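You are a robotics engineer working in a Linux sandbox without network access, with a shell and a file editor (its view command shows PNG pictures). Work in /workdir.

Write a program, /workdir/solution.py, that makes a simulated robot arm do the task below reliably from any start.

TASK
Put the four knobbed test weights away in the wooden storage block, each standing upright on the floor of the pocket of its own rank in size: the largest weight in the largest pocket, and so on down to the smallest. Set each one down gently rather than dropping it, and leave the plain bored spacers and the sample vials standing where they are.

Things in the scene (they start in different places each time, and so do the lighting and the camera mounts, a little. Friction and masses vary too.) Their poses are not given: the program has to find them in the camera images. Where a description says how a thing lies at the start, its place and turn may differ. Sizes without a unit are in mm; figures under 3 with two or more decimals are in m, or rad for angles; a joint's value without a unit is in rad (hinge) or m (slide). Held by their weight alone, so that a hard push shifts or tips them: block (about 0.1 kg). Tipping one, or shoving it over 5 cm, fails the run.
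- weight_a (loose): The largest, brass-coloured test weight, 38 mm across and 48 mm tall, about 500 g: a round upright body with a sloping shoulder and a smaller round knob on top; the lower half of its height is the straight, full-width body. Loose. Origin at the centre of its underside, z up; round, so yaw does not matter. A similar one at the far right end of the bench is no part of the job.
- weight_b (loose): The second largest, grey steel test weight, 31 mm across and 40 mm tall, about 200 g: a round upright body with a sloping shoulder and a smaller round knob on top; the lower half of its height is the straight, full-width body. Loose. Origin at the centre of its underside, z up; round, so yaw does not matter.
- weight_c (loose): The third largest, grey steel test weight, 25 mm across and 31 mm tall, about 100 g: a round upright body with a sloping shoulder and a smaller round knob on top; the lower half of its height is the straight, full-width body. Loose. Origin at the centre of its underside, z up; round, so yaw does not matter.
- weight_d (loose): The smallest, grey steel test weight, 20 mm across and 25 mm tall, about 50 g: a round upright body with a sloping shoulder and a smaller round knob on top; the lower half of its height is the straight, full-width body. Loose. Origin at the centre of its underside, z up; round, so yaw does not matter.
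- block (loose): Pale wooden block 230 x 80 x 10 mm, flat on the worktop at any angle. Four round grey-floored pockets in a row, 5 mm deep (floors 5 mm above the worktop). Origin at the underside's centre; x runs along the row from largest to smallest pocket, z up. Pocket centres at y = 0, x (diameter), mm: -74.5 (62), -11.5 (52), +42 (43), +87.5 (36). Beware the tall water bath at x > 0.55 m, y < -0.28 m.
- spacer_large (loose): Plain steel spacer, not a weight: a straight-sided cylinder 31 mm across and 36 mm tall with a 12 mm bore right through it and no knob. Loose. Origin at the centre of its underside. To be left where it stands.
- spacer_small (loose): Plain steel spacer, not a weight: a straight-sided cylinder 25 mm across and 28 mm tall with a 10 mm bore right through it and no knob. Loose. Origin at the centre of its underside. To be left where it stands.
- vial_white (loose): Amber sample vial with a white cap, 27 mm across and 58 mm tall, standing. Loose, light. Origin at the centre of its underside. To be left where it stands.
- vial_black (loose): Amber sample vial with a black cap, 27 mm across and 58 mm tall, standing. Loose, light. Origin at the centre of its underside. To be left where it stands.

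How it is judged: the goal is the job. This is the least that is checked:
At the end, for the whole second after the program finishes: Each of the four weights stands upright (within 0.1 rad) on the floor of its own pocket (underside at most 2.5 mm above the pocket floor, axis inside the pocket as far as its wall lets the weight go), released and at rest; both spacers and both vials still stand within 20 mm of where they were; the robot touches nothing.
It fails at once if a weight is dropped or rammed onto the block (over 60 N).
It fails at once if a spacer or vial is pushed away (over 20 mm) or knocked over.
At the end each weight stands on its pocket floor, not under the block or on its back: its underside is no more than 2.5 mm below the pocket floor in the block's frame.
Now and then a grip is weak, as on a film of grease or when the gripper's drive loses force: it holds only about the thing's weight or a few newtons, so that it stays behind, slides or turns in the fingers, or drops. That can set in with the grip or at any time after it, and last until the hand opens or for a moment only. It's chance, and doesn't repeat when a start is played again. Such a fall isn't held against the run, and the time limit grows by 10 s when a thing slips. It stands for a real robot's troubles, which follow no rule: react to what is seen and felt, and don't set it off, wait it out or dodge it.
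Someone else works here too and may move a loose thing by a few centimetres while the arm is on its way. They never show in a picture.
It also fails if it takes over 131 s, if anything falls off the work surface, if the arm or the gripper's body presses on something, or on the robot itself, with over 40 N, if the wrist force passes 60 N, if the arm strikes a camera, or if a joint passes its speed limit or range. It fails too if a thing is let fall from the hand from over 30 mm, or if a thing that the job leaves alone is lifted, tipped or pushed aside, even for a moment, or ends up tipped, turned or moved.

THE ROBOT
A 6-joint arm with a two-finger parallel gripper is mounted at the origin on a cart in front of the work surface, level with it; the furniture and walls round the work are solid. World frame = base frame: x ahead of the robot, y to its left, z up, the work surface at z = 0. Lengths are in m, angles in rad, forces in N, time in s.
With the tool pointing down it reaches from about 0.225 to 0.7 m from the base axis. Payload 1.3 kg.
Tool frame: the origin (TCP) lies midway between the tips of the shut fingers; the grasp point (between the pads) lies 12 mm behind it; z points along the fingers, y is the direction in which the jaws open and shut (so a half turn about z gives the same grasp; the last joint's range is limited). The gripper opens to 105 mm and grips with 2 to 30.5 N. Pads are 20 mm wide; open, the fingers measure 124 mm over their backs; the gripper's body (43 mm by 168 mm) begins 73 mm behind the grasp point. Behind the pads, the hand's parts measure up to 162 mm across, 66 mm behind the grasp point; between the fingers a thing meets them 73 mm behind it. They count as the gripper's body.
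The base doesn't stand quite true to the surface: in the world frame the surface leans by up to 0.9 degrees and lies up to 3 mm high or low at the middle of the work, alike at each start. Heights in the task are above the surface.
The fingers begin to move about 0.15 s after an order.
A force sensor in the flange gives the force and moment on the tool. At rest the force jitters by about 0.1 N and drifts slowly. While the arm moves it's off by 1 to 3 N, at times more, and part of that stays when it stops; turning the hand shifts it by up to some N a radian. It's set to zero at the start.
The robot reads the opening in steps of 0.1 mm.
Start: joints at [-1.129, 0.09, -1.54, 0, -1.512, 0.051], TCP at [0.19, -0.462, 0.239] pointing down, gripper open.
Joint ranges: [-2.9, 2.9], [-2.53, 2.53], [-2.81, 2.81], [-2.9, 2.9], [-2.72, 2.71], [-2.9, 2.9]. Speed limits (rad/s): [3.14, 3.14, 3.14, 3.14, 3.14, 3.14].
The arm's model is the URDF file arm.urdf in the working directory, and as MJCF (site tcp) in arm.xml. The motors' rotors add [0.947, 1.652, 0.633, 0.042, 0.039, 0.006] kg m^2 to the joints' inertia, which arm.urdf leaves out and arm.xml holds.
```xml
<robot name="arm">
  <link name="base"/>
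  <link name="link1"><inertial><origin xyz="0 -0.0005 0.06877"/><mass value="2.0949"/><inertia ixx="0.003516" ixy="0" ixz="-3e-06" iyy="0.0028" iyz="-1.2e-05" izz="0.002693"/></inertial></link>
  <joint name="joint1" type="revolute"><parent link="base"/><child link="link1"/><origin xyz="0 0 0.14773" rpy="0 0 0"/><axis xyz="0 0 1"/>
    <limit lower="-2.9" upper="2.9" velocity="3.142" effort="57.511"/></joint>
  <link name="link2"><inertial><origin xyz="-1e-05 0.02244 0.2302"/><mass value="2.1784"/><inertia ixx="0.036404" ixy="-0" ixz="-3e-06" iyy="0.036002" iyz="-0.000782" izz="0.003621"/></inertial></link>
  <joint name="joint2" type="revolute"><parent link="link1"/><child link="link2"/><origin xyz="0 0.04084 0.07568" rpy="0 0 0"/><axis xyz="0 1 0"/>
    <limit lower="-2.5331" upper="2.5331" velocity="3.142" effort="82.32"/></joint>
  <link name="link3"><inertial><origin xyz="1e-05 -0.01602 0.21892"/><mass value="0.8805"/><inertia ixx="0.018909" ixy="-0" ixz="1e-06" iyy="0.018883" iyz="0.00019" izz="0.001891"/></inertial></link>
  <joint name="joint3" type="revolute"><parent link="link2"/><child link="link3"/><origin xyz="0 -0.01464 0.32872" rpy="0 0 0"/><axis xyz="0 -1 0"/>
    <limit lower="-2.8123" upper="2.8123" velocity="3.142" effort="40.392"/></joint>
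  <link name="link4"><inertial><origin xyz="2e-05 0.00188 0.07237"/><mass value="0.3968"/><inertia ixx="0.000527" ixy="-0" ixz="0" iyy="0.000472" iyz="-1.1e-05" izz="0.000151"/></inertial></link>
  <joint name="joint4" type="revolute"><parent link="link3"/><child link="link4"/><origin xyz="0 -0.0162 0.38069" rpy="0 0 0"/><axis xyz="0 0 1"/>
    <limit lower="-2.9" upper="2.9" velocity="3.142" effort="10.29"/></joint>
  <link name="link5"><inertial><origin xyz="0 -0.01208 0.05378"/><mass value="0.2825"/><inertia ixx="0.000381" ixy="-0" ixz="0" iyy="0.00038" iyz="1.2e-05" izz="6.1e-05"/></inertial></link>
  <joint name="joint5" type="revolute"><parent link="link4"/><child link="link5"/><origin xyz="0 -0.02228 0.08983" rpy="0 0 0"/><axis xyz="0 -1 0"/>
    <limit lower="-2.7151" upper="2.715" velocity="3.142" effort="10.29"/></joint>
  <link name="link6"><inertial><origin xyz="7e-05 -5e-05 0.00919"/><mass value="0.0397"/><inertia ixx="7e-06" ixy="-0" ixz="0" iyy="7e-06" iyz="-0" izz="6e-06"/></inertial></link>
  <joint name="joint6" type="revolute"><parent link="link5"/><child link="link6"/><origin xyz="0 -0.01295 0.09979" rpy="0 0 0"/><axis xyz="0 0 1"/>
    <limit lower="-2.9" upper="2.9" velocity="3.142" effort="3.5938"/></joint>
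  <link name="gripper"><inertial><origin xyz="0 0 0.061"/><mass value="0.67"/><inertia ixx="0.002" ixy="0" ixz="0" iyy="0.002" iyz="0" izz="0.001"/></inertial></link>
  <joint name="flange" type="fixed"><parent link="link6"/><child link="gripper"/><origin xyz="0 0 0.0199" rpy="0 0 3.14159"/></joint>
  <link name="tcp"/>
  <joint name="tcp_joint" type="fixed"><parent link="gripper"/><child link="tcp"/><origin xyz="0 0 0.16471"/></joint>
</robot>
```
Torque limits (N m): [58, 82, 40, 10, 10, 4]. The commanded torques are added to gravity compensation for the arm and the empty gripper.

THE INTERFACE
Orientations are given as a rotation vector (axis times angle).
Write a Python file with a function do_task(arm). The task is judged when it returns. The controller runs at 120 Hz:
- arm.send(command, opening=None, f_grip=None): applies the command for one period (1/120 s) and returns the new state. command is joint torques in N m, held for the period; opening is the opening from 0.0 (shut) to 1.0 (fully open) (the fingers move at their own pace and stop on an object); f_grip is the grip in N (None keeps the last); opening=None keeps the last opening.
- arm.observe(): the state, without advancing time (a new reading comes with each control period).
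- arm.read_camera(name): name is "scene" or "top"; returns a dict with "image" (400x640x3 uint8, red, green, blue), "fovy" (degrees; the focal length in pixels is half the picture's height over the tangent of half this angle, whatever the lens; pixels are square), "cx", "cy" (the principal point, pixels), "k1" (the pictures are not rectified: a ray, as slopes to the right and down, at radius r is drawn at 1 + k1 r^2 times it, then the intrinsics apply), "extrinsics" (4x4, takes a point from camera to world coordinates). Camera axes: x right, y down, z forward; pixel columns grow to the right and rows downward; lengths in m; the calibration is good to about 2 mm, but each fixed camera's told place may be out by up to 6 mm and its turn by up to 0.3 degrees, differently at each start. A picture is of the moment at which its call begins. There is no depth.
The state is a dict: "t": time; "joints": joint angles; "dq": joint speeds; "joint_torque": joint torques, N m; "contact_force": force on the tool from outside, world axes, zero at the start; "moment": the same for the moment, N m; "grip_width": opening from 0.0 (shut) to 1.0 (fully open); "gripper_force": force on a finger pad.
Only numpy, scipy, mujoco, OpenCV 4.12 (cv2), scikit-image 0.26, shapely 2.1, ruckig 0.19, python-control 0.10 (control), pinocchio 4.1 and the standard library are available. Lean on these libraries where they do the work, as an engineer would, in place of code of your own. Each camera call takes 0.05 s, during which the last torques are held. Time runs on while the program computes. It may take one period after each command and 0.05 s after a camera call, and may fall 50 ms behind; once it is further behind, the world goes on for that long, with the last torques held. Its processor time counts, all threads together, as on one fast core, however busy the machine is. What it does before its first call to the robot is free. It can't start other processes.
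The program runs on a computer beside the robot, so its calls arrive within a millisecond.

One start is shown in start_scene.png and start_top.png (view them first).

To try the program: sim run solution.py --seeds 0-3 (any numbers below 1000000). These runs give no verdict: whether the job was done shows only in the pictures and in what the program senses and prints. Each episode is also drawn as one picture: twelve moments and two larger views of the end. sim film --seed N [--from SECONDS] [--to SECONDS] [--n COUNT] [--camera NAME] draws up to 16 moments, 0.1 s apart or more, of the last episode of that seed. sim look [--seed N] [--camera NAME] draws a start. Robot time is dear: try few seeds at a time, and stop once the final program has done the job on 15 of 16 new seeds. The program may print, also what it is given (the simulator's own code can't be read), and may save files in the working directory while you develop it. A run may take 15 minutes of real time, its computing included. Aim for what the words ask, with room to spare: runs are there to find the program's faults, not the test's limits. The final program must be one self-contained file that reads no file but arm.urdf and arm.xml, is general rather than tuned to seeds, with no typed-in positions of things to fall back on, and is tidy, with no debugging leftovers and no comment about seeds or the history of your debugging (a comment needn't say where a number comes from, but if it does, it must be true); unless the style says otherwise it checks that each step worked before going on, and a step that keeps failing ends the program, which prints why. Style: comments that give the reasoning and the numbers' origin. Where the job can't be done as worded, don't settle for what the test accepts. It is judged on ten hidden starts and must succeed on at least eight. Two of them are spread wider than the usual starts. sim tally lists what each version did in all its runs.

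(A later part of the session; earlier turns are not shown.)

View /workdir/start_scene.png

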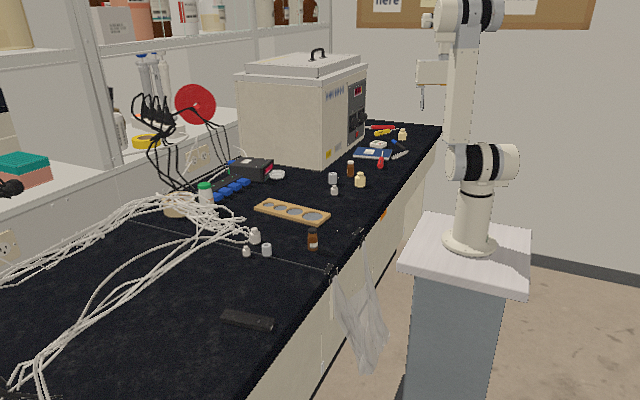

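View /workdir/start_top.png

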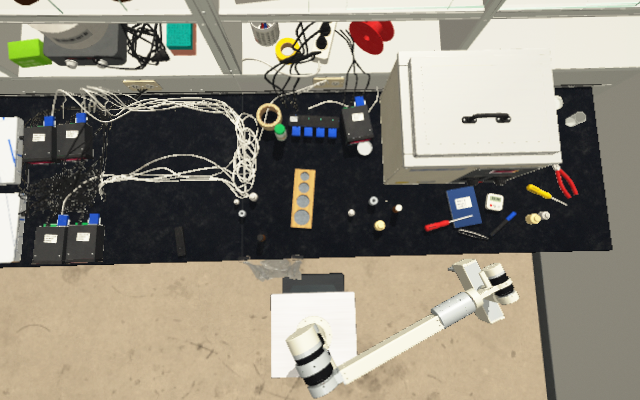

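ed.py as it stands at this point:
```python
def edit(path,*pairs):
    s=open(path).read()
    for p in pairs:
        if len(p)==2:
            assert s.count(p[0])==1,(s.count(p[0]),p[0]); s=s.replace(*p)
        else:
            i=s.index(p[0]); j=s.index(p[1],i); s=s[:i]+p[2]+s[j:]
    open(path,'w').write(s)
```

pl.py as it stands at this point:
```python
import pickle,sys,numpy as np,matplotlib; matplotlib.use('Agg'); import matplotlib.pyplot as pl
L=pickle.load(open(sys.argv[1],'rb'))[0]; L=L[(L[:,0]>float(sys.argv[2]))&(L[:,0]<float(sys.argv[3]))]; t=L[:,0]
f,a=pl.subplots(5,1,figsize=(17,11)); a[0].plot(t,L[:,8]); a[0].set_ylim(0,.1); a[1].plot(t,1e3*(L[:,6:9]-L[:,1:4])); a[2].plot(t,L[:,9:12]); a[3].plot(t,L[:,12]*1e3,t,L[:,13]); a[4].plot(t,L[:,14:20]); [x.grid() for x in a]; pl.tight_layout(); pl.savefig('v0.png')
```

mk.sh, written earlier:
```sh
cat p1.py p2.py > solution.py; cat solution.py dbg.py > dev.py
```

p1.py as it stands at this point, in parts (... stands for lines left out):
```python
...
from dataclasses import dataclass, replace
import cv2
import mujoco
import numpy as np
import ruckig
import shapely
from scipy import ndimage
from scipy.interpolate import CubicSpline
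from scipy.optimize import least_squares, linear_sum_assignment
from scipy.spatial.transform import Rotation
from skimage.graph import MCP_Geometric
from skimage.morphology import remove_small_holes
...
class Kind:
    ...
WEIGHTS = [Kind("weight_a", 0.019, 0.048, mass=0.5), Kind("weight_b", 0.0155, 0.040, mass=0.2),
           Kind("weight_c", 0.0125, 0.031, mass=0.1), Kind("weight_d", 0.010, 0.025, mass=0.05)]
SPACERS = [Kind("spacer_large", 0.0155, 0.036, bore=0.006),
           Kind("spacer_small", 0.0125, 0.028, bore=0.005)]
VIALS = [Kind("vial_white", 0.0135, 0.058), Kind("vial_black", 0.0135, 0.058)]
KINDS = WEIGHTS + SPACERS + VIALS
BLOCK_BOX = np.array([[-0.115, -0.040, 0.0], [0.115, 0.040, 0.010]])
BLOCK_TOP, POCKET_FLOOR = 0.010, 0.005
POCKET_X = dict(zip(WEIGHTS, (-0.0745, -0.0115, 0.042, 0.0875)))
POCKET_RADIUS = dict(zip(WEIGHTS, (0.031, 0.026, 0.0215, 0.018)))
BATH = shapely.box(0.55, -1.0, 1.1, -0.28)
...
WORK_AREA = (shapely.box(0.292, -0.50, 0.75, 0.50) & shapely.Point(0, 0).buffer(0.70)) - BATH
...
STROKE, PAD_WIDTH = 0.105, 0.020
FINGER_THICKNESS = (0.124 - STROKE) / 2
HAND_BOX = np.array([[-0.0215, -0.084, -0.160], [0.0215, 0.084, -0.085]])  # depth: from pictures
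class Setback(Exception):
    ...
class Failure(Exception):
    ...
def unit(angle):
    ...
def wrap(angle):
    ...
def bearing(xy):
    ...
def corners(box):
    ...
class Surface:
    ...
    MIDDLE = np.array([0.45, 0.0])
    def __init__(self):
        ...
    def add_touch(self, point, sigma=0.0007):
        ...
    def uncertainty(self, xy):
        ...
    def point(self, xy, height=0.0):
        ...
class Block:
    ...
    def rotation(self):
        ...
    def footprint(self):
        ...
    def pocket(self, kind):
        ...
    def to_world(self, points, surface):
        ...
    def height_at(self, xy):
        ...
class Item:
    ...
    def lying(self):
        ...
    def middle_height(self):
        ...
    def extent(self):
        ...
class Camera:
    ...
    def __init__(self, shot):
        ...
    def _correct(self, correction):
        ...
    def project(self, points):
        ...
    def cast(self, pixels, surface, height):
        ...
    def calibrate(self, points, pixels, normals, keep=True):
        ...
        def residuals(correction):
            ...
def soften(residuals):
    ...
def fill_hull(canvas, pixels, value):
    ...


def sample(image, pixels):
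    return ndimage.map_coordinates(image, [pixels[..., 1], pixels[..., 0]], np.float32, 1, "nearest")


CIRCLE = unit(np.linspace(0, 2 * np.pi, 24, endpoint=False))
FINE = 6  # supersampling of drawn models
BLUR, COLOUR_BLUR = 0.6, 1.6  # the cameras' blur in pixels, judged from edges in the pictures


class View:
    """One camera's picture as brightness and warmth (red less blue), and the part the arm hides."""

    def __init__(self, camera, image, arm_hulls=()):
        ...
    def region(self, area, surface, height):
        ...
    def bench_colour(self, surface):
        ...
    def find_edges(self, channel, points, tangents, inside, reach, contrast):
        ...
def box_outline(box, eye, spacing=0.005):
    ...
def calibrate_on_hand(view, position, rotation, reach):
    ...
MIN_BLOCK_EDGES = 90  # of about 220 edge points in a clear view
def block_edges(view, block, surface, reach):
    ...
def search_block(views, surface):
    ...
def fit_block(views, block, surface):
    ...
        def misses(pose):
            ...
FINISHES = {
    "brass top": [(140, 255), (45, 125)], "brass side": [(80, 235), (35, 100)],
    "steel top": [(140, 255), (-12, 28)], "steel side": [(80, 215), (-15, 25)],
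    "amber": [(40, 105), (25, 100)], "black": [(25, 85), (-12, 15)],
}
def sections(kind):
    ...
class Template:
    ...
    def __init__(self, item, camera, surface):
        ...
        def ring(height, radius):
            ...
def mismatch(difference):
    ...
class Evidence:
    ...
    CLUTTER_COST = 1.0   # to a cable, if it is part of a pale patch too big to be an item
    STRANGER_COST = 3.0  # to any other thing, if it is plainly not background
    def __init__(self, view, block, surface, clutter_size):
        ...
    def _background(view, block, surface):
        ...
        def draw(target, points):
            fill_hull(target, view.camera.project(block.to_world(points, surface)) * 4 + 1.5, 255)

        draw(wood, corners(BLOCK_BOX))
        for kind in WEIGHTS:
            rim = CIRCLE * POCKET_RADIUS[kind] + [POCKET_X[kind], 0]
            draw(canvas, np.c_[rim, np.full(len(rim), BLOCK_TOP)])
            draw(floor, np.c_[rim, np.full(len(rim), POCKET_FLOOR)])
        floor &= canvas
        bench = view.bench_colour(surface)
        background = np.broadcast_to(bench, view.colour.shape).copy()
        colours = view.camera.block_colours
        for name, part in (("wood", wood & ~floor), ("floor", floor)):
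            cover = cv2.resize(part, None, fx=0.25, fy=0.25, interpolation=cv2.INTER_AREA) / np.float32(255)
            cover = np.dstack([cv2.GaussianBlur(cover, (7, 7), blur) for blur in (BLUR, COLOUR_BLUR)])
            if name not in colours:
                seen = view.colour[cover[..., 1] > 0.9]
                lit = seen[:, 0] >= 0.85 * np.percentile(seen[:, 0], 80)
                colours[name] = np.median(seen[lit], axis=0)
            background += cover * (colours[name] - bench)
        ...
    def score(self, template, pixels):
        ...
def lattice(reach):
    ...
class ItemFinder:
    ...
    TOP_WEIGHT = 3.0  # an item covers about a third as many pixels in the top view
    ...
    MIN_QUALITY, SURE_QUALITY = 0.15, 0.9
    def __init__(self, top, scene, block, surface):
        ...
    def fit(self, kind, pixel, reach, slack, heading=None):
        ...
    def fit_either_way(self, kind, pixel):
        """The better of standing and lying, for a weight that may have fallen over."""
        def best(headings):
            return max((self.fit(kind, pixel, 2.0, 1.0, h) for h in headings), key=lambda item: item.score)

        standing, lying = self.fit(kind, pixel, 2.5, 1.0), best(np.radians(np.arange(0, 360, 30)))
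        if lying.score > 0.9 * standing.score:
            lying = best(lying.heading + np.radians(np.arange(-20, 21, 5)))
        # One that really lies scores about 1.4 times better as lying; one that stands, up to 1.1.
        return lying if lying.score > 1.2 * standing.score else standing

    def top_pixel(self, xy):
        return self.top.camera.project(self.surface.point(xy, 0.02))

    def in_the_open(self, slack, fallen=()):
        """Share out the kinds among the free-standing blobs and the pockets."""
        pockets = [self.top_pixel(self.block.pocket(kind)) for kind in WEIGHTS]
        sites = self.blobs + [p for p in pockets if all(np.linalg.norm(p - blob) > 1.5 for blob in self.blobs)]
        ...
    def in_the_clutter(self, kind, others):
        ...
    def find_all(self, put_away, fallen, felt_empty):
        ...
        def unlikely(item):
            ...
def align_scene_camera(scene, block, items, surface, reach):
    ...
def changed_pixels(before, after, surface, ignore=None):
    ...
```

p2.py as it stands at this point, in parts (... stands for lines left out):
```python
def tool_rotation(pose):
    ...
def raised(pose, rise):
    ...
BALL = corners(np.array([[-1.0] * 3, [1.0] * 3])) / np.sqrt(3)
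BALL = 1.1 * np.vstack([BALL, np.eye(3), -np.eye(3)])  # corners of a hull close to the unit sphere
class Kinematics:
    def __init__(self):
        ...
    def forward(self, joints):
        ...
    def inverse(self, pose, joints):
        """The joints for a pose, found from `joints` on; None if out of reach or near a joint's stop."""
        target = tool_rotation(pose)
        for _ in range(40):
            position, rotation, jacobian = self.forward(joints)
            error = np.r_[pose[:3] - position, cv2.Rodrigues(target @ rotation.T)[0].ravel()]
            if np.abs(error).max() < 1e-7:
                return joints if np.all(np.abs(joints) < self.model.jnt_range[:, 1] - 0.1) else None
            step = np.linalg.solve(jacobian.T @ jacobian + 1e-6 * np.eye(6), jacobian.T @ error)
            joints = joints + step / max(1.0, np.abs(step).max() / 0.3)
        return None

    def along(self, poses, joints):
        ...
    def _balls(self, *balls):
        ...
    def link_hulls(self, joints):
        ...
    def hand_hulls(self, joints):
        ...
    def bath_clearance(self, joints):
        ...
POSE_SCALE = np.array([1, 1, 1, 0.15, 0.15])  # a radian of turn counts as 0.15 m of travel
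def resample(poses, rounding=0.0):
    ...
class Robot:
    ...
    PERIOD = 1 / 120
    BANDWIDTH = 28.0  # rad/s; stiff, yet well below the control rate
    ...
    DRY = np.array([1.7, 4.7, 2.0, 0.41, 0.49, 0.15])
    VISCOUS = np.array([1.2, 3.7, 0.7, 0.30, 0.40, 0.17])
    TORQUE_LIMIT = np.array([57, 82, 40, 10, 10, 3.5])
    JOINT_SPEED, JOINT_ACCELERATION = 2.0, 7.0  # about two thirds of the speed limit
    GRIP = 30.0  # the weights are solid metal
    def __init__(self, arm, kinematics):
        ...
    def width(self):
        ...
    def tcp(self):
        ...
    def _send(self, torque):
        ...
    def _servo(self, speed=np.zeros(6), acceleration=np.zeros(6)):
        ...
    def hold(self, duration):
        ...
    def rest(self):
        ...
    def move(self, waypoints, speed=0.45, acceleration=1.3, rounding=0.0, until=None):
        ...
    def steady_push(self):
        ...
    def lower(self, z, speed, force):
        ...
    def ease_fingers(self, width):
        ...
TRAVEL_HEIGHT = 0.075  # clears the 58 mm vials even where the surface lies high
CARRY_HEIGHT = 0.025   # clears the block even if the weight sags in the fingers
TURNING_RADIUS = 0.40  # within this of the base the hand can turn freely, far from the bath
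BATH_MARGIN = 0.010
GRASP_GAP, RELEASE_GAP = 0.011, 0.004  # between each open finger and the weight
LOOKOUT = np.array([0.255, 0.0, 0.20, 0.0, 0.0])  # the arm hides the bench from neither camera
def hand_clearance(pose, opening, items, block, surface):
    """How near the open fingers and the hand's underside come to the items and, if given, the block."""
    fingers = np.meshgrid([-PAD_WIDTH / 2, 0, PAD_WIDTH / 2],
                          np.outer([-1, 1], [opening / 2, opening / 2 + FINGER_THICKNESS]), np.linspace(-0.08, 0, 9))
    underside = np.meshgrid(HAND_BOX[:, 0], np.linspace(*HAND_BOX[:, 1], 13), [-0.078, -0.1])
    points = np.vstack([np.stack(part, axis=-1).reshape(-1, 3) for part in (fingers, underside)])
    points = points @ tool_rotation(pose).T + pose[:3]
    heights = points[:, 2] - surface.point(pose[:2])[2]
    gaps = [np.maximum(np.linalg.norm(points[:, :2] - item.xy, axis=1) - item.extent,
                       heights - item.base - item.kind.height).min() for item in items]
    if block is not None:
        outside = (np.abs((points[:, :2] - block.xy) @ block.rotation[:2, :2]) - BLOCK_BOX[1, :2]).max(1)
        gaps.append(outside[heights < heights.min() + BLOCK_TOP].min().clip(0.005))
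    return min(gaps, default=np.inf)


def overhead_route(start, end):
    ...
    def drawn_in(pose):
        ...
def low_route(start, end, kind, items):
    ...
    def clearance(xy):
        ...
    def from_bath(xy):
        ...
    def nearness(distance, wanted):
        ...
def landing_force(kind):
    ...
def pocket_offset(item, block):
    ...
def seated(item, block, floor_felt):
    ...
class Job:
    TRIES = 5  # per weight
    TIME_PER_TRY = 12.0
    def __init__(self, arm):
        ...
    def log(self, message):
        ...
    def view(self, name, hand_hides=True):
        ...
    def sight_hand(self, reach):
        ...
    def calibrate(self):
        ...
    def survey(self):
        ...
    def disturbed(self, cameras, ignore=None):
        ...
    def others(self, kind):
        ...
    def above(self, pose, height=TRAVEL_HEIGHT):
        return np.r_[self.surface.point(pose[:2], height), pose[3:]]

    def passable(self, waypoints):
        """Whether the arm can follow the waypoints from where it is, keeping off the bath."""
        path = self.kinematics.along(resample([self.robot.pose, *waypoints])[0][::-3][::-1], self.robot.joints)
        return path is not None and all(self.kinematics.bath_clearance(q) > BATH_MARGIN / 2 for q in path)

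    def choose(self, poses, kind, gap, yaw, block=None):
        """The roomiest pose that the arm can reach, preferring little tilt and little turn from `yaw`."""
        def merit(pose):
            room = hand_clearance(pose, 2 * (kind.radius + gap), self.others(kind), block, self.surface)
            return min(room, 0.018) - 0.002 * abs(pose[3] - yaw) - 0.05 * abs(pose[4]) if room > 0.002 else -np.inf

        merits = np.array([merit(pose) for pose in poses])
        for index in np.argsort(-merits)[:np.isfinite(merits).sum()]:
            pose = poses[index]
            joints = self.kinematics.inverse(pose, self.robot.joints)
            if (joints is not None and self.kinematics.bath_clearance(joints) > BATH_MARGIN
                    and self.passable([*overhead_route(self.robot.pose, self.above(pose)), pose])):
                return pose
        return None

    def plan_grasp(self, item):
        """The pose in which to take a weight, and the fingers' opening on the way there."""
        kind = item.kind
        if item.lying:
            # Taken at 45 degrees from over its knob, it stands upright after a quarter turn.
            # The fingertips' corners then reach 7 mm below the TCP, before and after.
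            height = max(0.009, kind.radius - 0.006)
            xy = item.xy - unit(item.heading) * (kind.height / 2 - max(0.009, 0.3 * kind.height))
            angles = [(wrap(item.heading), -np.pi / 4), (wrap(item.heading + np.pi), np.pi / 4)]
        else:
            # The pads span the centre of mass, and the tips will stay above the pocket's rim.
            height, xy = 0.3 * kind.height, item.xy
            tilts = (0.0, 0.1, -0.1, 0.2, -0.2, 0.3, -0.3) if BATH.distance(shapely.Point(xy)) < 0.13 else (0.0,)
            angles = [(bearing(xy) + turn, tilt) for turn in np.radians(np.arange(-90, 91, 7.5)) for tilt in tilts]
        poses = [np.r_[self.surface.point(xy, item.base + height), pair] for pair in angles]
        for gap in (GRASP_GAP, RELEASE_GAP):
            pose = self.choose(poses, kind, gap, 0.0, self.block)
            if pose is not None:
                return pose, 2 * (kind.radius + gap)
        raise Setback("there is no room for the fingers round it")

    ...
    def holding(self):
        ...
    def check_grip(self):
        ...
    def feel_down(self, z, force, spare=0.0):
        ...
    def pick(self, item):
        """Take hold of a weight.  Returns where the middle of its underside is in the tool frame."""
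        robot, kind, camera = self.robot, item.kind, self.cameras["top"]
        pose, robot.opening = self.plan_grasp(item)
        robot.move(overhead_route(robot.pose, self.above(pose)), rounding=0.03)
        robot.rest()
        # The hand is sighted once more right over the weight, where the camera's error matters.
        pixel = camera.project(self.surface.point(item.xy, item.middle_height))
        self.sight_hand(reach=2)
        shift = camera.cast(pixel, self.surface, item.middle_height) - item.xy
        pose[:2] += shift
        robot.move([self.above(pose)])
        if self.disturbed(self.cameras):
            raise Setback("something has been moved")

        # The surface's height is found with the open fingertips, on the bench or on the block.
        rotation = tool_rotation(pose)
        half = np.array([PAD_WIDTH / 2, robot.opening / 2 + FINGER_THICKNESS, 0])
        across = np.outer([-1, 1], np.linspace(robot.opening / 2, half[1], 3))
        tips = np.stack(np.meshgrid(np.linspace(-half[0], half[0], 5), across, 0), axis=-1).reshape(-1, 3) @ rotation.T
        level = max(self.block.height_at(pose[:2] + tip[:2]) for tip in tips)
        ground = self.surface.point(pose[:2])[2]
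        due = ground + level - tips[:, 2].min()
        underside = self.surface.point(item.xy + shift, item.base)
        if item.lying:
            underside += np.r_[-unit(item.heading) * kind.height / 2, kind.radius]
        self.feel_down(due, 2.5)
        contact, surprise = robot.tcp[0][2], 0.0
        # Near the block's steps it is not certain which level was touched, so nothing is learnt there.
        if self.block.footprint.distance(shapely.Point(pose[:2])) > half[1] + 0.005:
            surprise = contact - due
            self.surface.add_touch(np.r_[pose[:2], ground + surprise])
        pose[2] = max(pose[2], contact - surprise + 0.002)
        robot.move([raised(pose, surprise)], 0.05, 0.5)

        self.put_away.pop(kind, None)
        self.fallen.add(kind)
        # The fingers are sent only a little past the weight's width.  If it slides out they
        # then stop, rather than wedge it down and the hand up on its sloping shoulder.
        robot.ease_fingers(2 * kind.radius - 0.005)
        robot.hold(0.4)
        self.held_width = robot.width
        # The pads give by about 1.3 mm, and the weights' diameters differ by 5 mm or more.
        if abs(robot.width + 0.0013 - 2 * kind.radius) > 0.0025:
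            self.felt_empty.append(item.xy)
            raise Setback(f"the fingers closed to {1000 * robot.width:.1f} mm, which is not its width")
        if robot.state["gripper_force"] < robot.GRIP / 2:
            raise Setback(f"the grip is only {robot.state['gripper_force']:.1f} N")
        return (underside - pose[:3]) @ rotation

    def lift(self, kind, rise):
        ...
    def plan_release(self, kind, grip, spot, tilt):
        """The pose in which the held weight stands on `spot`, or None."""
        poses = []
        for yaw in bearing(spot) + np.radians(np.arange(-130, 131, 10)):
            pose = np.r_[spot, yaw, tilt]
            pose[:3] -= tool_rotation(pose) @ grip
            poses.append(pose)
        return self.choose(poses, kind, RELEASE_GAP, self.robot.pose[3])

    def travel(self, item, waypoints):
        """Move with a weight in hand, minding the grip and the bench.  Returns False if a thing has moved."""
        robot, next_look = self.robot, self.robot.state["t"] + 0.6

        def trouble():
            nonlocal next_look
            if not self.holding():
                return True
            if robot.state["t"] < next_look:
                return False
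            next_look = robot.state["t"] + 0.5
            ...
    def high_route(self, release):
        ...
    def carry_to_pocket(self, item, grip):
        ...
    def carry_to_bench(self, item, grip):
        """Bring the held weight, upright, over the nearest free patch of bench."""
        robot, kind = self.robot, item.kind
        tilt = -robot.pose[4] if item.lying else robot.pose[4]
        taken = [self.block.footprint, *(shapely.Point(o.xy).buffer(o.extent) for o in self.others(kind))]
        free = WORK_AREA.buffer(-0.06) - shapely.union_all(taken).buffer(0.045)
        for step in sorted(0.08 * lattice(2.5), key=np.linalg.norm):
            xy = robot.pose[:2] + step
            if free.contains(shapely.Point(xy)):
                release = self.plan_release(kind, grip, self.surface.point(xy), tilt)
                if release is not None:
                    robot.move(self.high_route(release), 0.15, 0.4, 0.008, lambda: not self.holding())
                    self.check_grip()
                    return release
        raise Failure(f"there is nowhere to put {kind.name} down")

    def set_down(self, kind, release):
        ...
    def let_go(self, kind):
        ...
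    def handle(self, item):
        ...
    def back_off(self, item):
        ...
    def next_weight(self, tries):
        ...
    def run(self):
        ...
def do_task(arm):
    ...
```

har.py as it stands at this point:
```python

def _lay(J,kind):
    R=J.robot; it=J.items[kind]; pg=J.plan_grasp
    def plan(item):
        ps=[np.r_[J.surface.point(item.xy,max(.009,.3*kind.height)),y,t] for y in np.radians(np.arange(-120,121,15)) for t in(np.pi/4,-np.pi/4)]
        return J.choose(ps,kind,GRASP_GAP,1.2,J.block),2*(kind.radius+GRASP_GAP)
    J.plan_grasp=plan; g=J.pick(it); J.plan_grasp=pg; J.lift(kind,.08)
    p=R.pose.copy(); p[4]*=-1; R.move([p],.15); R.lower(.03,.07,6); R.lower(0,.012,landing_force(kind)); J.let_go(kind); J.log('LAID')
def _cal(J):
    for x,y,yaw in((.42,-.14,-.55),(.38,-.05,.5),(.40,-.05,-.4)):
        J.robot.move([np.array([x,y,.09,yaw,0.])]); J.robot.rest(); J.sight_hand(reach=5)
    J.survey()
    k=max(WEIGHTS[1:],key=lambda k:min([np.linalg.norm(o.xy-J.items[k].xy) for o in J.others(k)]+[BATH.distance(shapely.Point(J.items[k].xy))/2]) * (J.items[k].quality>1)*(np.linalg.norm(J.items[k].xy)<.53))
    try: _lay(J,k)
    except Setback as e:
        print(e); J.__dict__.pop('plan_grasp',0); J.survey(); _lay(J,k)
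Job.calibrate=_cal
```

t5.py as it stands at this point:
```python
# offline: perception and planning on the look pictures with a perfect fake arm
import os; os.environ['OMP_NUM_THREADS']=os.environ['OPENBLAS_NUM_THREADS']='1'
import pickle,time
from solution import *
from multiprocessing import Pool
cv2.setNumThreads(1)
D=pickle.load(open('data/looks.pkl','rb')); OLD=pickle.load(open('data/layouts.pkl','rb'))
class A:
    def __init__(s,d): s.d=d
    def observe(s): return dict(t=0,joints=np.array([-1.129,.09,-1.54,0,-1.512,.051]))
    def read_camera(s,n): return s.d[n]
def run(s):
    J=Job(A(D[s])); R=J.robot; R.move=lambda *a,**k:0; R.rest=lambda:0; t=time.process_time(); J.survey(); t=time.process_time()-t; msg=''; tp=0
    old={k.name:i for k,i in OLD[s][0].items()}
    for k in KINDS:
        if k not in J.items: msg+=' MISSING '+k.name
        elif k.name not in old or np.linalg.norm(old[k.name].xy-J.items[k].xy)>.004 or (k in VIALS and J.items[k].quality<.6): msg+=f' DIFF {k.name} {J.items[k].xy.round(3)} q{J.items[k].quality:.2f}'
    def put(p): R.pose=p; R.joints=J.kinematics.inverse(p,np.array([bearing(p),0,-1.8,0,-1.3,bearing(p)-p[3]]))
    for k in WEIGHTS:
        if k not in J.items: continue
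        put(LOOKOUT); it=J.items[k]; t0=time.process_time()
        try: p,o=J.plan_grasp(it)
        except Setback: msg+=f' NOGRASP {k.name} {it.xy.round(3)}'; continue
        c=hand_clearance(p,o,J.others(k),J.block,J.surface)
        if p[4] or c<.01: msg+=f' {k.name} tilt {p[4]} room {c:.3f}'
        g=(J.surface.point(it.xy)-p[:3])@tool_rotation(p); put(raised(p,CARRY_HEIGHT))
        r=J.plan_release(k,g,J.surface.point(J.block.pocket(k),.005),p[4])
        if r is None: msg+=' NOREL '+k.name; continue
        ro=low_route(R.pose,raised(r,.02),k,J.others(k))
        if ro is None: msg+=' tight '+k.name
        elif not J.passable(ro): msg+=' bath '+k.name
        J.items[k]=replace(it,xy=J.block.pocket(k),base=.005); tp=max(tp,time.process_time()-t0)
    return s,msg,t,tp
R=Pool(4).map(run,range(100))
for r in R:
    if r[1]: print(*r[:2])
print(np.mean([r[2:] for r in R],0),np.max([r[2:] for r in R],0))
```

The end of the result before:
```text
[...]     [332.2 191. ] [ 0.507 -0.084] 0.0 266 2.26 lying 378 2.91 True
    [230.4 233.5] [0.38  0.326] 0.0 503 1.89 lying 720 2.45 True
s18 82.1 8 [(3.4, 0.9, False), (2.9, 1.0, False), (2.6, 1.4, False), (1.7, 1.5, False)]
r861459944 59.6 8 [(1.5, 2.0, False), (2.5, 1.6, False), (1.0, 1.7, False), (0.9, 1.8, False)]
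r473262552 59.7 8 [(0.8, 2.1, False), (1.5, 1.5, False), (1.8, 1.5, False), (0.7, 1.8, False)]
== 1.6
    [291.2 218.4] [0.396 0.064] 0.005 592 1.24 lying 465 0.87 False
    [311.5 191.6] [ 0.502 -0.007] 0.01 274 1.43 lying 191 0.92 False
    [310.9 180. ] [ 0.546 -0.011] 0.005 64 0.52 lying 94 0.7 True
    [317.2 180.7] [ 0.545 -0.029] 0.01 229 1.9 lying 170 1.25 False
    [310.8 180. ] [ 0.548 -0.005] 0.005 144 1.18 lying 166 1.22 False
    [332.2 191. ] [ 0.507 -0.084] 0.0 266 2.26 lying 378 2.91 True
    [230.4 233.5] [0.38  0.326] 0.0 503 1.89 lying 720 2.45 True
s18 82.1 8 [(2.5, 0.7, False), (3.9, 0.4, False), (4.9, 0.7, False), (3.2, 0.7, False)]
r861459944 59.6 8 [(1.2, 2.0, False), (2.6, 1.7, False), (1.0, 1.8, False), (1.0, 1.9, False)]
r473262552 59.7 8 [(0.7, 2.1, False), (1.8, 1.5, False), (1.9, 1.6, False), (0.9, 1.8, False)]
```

```bash
cd /workdir; python3 - <<'E'
from ed import edit
edit('p1.py',
("BLUR, COLOUR_BLUR = 0.6, 1.6  #","BLUR = 0.6  #"),("FINE = 6  #","FINE = 6    #"),
("np.dstack([cv2.GaussianBlur(cover, (7, 7), blur) for blur in (BLUR, COLOUR_BLUR)])","cv2.GaussianBlur(cover, (5, 5), BLUR)"),
("view.colour[cover[..., 1] > 0.9]","view.colour[cover > 0.9]"),
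("background += cover *","background += cover[..., None] *"),
("        # One that really lies","\n    def top_pixel",'''        # One that really lies scores about 1.4 times better as lying.  One that stands
        # can reach 1.1 among the pockets' edges, so more is asked on the block.
        return lying if lying.score > (1.3 if standing.base else 1.15) * standing.score else standing
'''))
E
sh mk.sh; cat dev.py har2.py > devh.py;  sim run devh.py --seeds 9 > o.txt; grep -v -E "hand [0-9]" o.txt | sed -E 's/ sl\(.*blk/ blk/' | cut -c1-200; python3 pl.py $(grep -o "data/r.*pkl" o.txt) 0 131
```

View /workdir/v0.png

```text
seed 9: ran (89.94 s, 9.38 s of it while the program computed)
  peaks (forces smoothed over 0.04 s; joint_speed as a share of its limit): {'wrist_N': 10.31, 'joint_speed': 0.5}; upsets: ['weight_a was moved 22 mm at 0.8 s']
  printed:
      4.3 s  survey wa(368,-276 q2.1) wb(415,264 q2.6) wc(458,359 q2.6) wd(413,-378 q2.6) blk [584.  19.] 2.94
      9.0 s    touch +1.3 mm at [ 0.3679 -0.2754  0.0009  0.0107  0.    ]
     13.6 s  STAGED DROP
     14.1 s  weight_a: it slipped (the fingers are 33.7 mm apart)
     16.9 s  survey wa(577,-6 q1.5) wb(415,264 q2.6) wc(458,359 q2.6) wd(413,-377 q2.8) blk [584.  20.] 2.94
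     21.4 s    touch +2.4 mm at [ 0.5766 -0.0059  0.0123 -0.0104  0.    ]
     26.8 s    touch +0.4 mm at [0.6567 0.0049 0.0187 0.0074 0.    ]
     28.1 s  weight_a: set down in its pocket
     29.8 s  survey wa(658,5 q1.5) wb(415,264 q2.6) wc(458,359 q2.6) wd(413,-377 q2.8) blk [584.  20.] 2.94
     34.5 s    touch +2.6 mm at [0.4149 0.2638 0.0022 0.0429 0.    ]
     41.6 s    touch +1.1 mm at [0.5952 0.0176 0.0191 0.0296 0.    ]
     43.0 s  weight_b: set down in its pocket
     44.4 s  survey wa(657,5 q1.5) wb(595,18 q0.9) wc(458,358 q2.6) wd(413,-377 q2.8) blk [584.  20.] 2.94
     49.1 s    touch +0.4 mm at [0.4576 0.3582 0.0026 0.0094 0.    ]
     53.4 s  STAGED DROP
     53.9 s  weight_c: it slipped (the fingers are 20.0 mm apart)
     56.5 s  survey wa(657,5 q1.5) wb(595,18 q0.9) wc(490,65 q1.6) wd(413,-377 q2.8) blk [584.  20.] 2.94
     61.0 s    touch -0.2 mm at [0.4902 0.065  0.0114 0.0009 0.    ]
     66.2 s    touch +0.1 mm at [0.5426 0.0282 0.0157 0.052  0.    ]
     67.5 s  weight_c: set down in its pocket
     68.8 s  survey wa(657,5 q1.5) wb(595,18 q0.9) wc(543,28 q0.9) wd(413,-377 q2.8) blk [584.  20.] 2.94
     73.6 s    touch +0.5 mm at [ 0.4131 -0.3774  0.001   0.0453  0.    ]
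     78.5 s  STAGED DROP
     79.0 s  weight_d: it slipped (the fingers are 15.1 mm apart)
     81.6 s  survey wa(657,5 q1.5) wb(595,18 q0.8) wc(543,28 q0.9) wd(444,28 q2.6 LYING 3.23) blk [584.  20.] 2.94
     81.6 s  weight_d: there is no room for the fingers round it
     82.9 s  survey wa(657,5 q1.5) wb(595,18 q0.9) wc(543,28 q0.9) wd(444,28 q2.6 LYING 3.23) blk [584.  20.] 2.94
     82.9 s  weight_d: there is no room for the fingers round it
     84.5 s  survey wa(657,5 q1.5) wb(595,18 q0.8) wc(543,28 q0.9) wd(444,28 q2.6 LYING 3.23) blk [584.  20.] 2.94
     84.5 s  weight_d: there is no room for the fingers round it
     86.1 s  survey wa(657,5 q1.5) wb(595,18 q0.9) wc(543,28 q0.9) wd(444,28 q2.6 LYING 3.23) blk [584.  20.] 2.94
     86.1 s  weight_d: there is no room for the fingers round it
     87.5 s  survey wa(657,5 q1.5) wb(595,18 q0.8) wc(543,28 q0.9) wd(444,28 q2.6 LYING 3.23) blk [584.  20.] 2.94
     87.5 s  giving up: weight_d is not in its pocket after 5 tries
    data/r939036658.pkl
seed 9 drawn, picture: /workdir/pics/film_25_9.png
1 run
```

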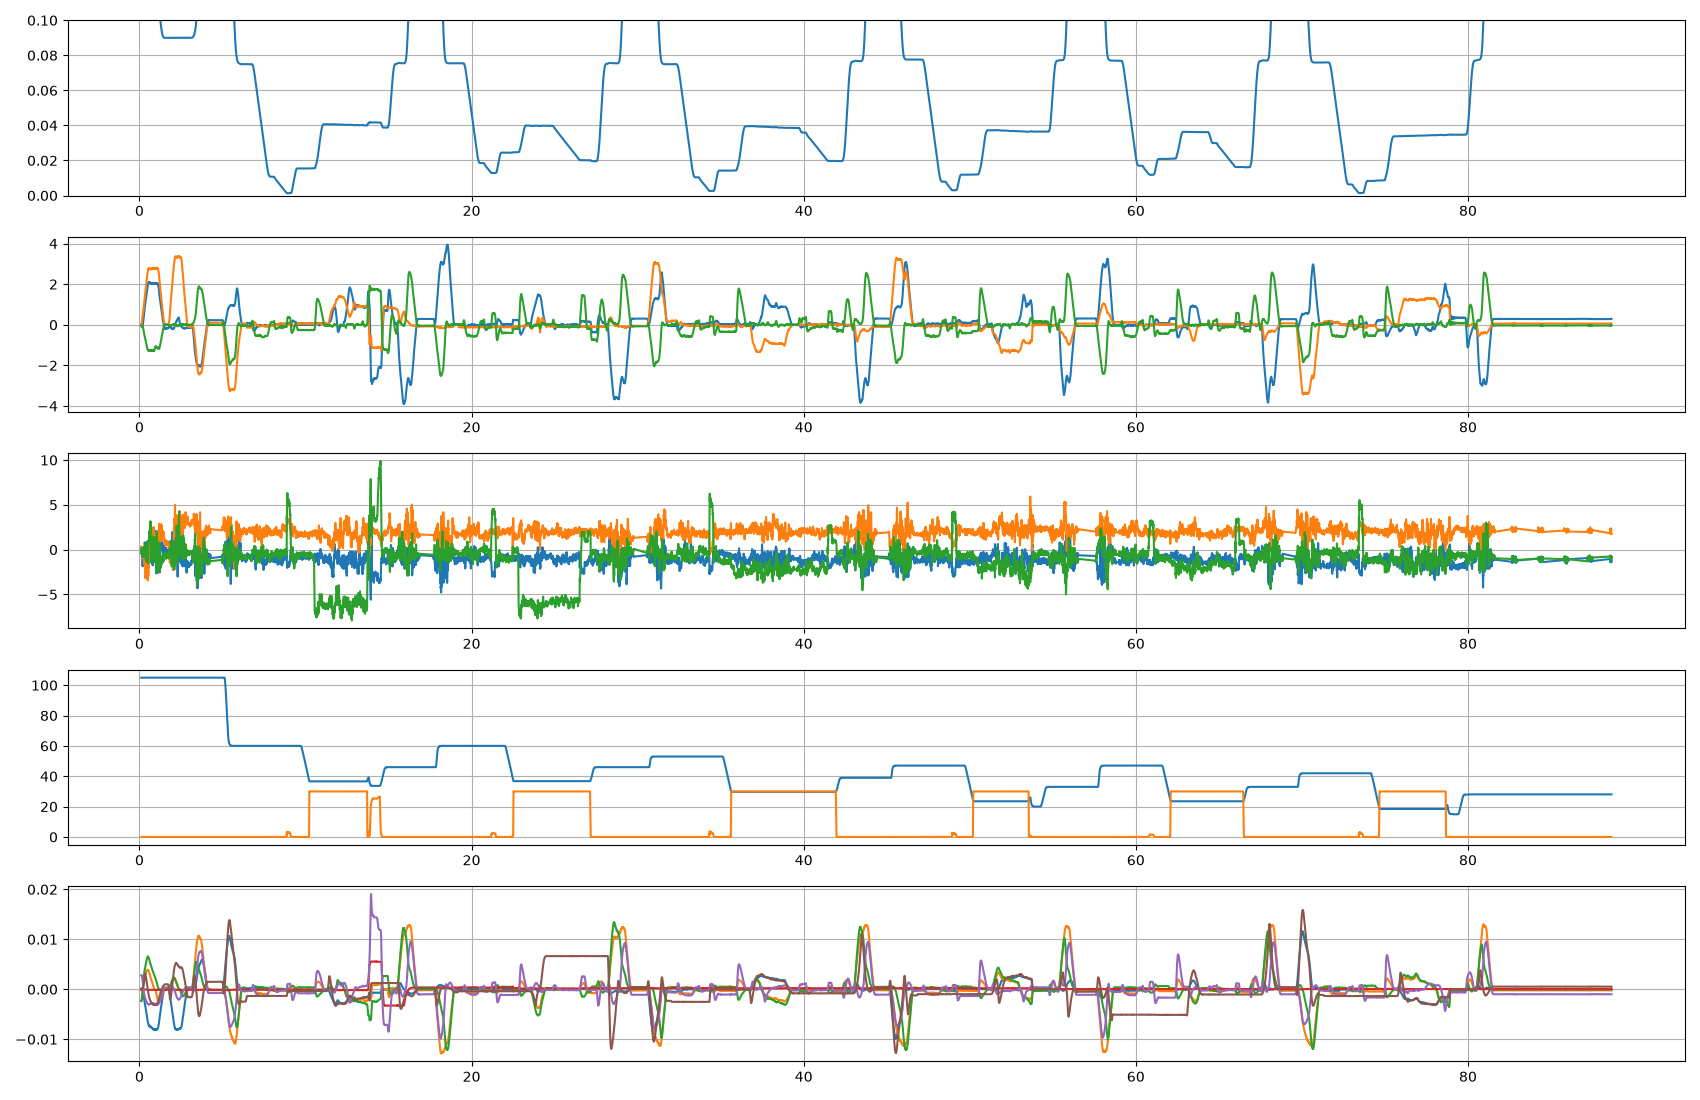

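```bash
cd /workdir; python3 - <<'E'
from ed import edit
edit('p2.py',
("        if item.lying:\n            # Taken","        for gap in",'''        poses = []
        if item.lying:
            # Taken aslant from over its knob, it stands upright after a quarter turn of the hand.
            # The fingertips' corners must stay 2 mm off the bench before and after that turn.
            for slant in np.radians([45, 32, 58, 20]):
                height = max(PAD_WIDTH / 2 * np.sin(slant) + 0.002, kind.radius - 0.006)
                from_foot = max(PAD_WIDTH / 2 * np.cos(slant) + 0.002, 0.3 * kind.height)
                xy = item.xy - unit(item.heading) * (kind.height / 2 - from_foot)
                for angles in ((wrap(item.heading), -slant), (wrap(item.heading + np.pi), slant)):
                    poses.append(np.r_[self.surface.point(xy, item.base + height), angles])
        else:
            # The pads span the centre of mass, and the tips will stay above the pocket's rim.
            # Near the bath a tilt may be needed to hold the wrist back.
            position = self.surface.point(item.xy, item.base + 0.3 * kind.height)
            near_bath = BATH.distance(shapely.Point(item.xy)) < 0.13
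            for tilt in np.linspace(-0.3, 0.3, 7) if near_bath else [0.0]:
                poses += [np.r_[position, bearing(item.xy) + turn, tilt] for turn in np.radians(np.arange(-90, 91, 7.5))]
'''),
("self.choose(poses, kind, gap, 0.0, self.block)","self.choose(poses, kind, gap, 0.0, np.pi / 4 if item.lying else 0.0, self.block)"),
("kind, gap, yaw, block=None):","kind, gap, yaw, slant=0.0, block=None):"),
("preferring little tilt and little turn from `yaw`.","preferring those near `yaw` and a tilt of size `slant`."),
("            return min(room, 0.018) - 0.002 * abs(pose[3] - yaw) - 0.05 * abs(pose[4]) if room > 0.002 else -np.inf\n",
"""            awkwardness = 0.002 * abs(pose[3] - yaw) + 0.05 * abs(abs(pose[4]) - slant)
            return min(room, 0.018) - awkwardness if room > 0.002 else -np.inf
"""),
("tilt = -robot.pose[4] if item.lying else robot.pose[4]","tilt = robot.pose[4] - (np.copysign(np.pi / 2, robot.pose[4]) if item.lying else 0.0)"),
("[-0.078, -0.1])\n","np.linspace(-0.16, -0.078, 5))\n    flange = np.meshgrid([-0.024, 0.024], [-0.02, 0, 0.02], np.linspace(-0.28, -0.18, 6))\n"),
("for part in (fingers, underside)","for part in (fingers, underside, flange)"),
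("                return joints if np.all(np.abs(joints) < self.model.jnt_range[:, 1] - 0.1) else None\n",
"""                bent = joints[4] < -0.15  # the wrist stays on its starting side of its singularity
                return joints if bent and np.all(np.abs(joints) < self.model.jnt_range[:, 1] - 0.1) else None
"""),
("np.arange(-130, 131, 10)","np.arange(-150, 151, 10)"),
)
s=open('p2.py').read().replace("underside = np.meshgrid","body = np.meshgrid").replace("(fingers, underside, flange)","(fingers, body, flange)").replace("the open fingers and the hand's underside come","the open fingers and the rest of the hand come"); open('p2.py','w').write(s)
s=open('har.py').read().replace("1.2,J.block)","1.2,0,J.block)"); open('har.py','w').write(s)
s=open('t5.py').read()
s=s[:s.index("    for k in WEIGHTS:")]+'''    msg=''; rng=np.random.default_rng(s); I=dict(J.items)
    for k in WEIGHTS:
        J.items=dict(I); u=rng.uniform(); xy=I[k].xy*u+J.block.pocket(k)*(1-u)
        if min(np.linalg.norm(o.xy-xy) for o in J.others(k))<.05: continue
        it=Item(k,xy,J.block.height_at(xy),rng.uniform(-3.14,3.14)); J.items[k]=it; put(LOOKOUT); t0=time.process_time(); d=f'{xy.round(2)} h{it.heading:.1f}'
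        def mv(w,speed=0,acceleration=0,rounding=0.,until=None):
            P=resample([R.pose,*w],rounding)[0]; q=J.kinematics.along(P,R.joints)
            if q is None: raise Setback('reach')
            if min(J.kinematics.bath_clearance(x) for x in q[::3])<.002: raise Setback('BATH')
            R.pose,R.joints=P[-1],q[-1]
        R.move=mv; J.check_grip=lambda:0; st='grasp'
        try:
            p,o=J.plan_grasp(it); mv(overhead_route(R.pose,J.above(p)),rounding=.03); mv([p]); mv([raised(p,.025)]); st='bench'
            g=(J.surface.point(xy,it.base)+np.r_[-unit(it.heading)*k.height/2,k.radius]-p[:3])@tool_rotation(p)
            r=J.carry_to_bench(it,g); mv([r]); assert (tool_rotation(r)@tool_rotation(p).T@np.r_[unit(it.heading),0])[2]>.999
            st='back'; mv([J.above(r)]); mv(overhead_route(R.pose,LOOKOUT),rounding=.03); msg+='.'
        except (Setback,Failure) as e: msg+=f' {st}:{e} {d}'
        tp=max(tp,time.process_time()-t0)
    return s,msg,t,tp
R=Pool(4).map(run,range(60))
for r in R:
    if r[1].strip('.'): print(*r[:2])
print(sum(len(r[1])-len(r[1].lstrip('.')) for r in R),np.mean([r[2:] for r in R],0),np.max([r[2:] for r in R],0))
'''
open('t8.py','w').write(s)
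E
sh mk.sh; python3 t8.py
```

```text
0 .. grasp:there is no room for the fingers round it [ 0.46 -0.27] h0.7
3 . back:reach [0.35 0.26] h0.5..
4 .. back:reach [ 0.45 -0.14] h-0.8
8 .. back:reach [ 0.36 -0.29] h-0.7 back:reach [ 0.43 -0.13] h-0.8
9 . grasp:there is no room for the fingers round it [ 0.44 -0.26] h2.6
12 ... grasp:there is no room for the fingers round it [ 0.57 -0.17] h-2.4
13 . grasp:there is no room for the fingers round it [ 0.54 -0.15] h-1.5..
17 . back:reach [ 0.48 -0.14] h-0.8.
19 ... grasp:there is no room for the fingers round it [ 0.5  -0.28] h0.2
26 .. grasp:there is no room for the fingers round it [ 0.52 -0.25] h0.3
27  back:reach [ 0.49 -0.14] h-1.2...
36  back:reach [ 0.39 -0.17] h-0.6. back:reach [0.49 0.18] h0.1
175 [1.10357322 0.18713371] [1.47556245 0.31556696]
```

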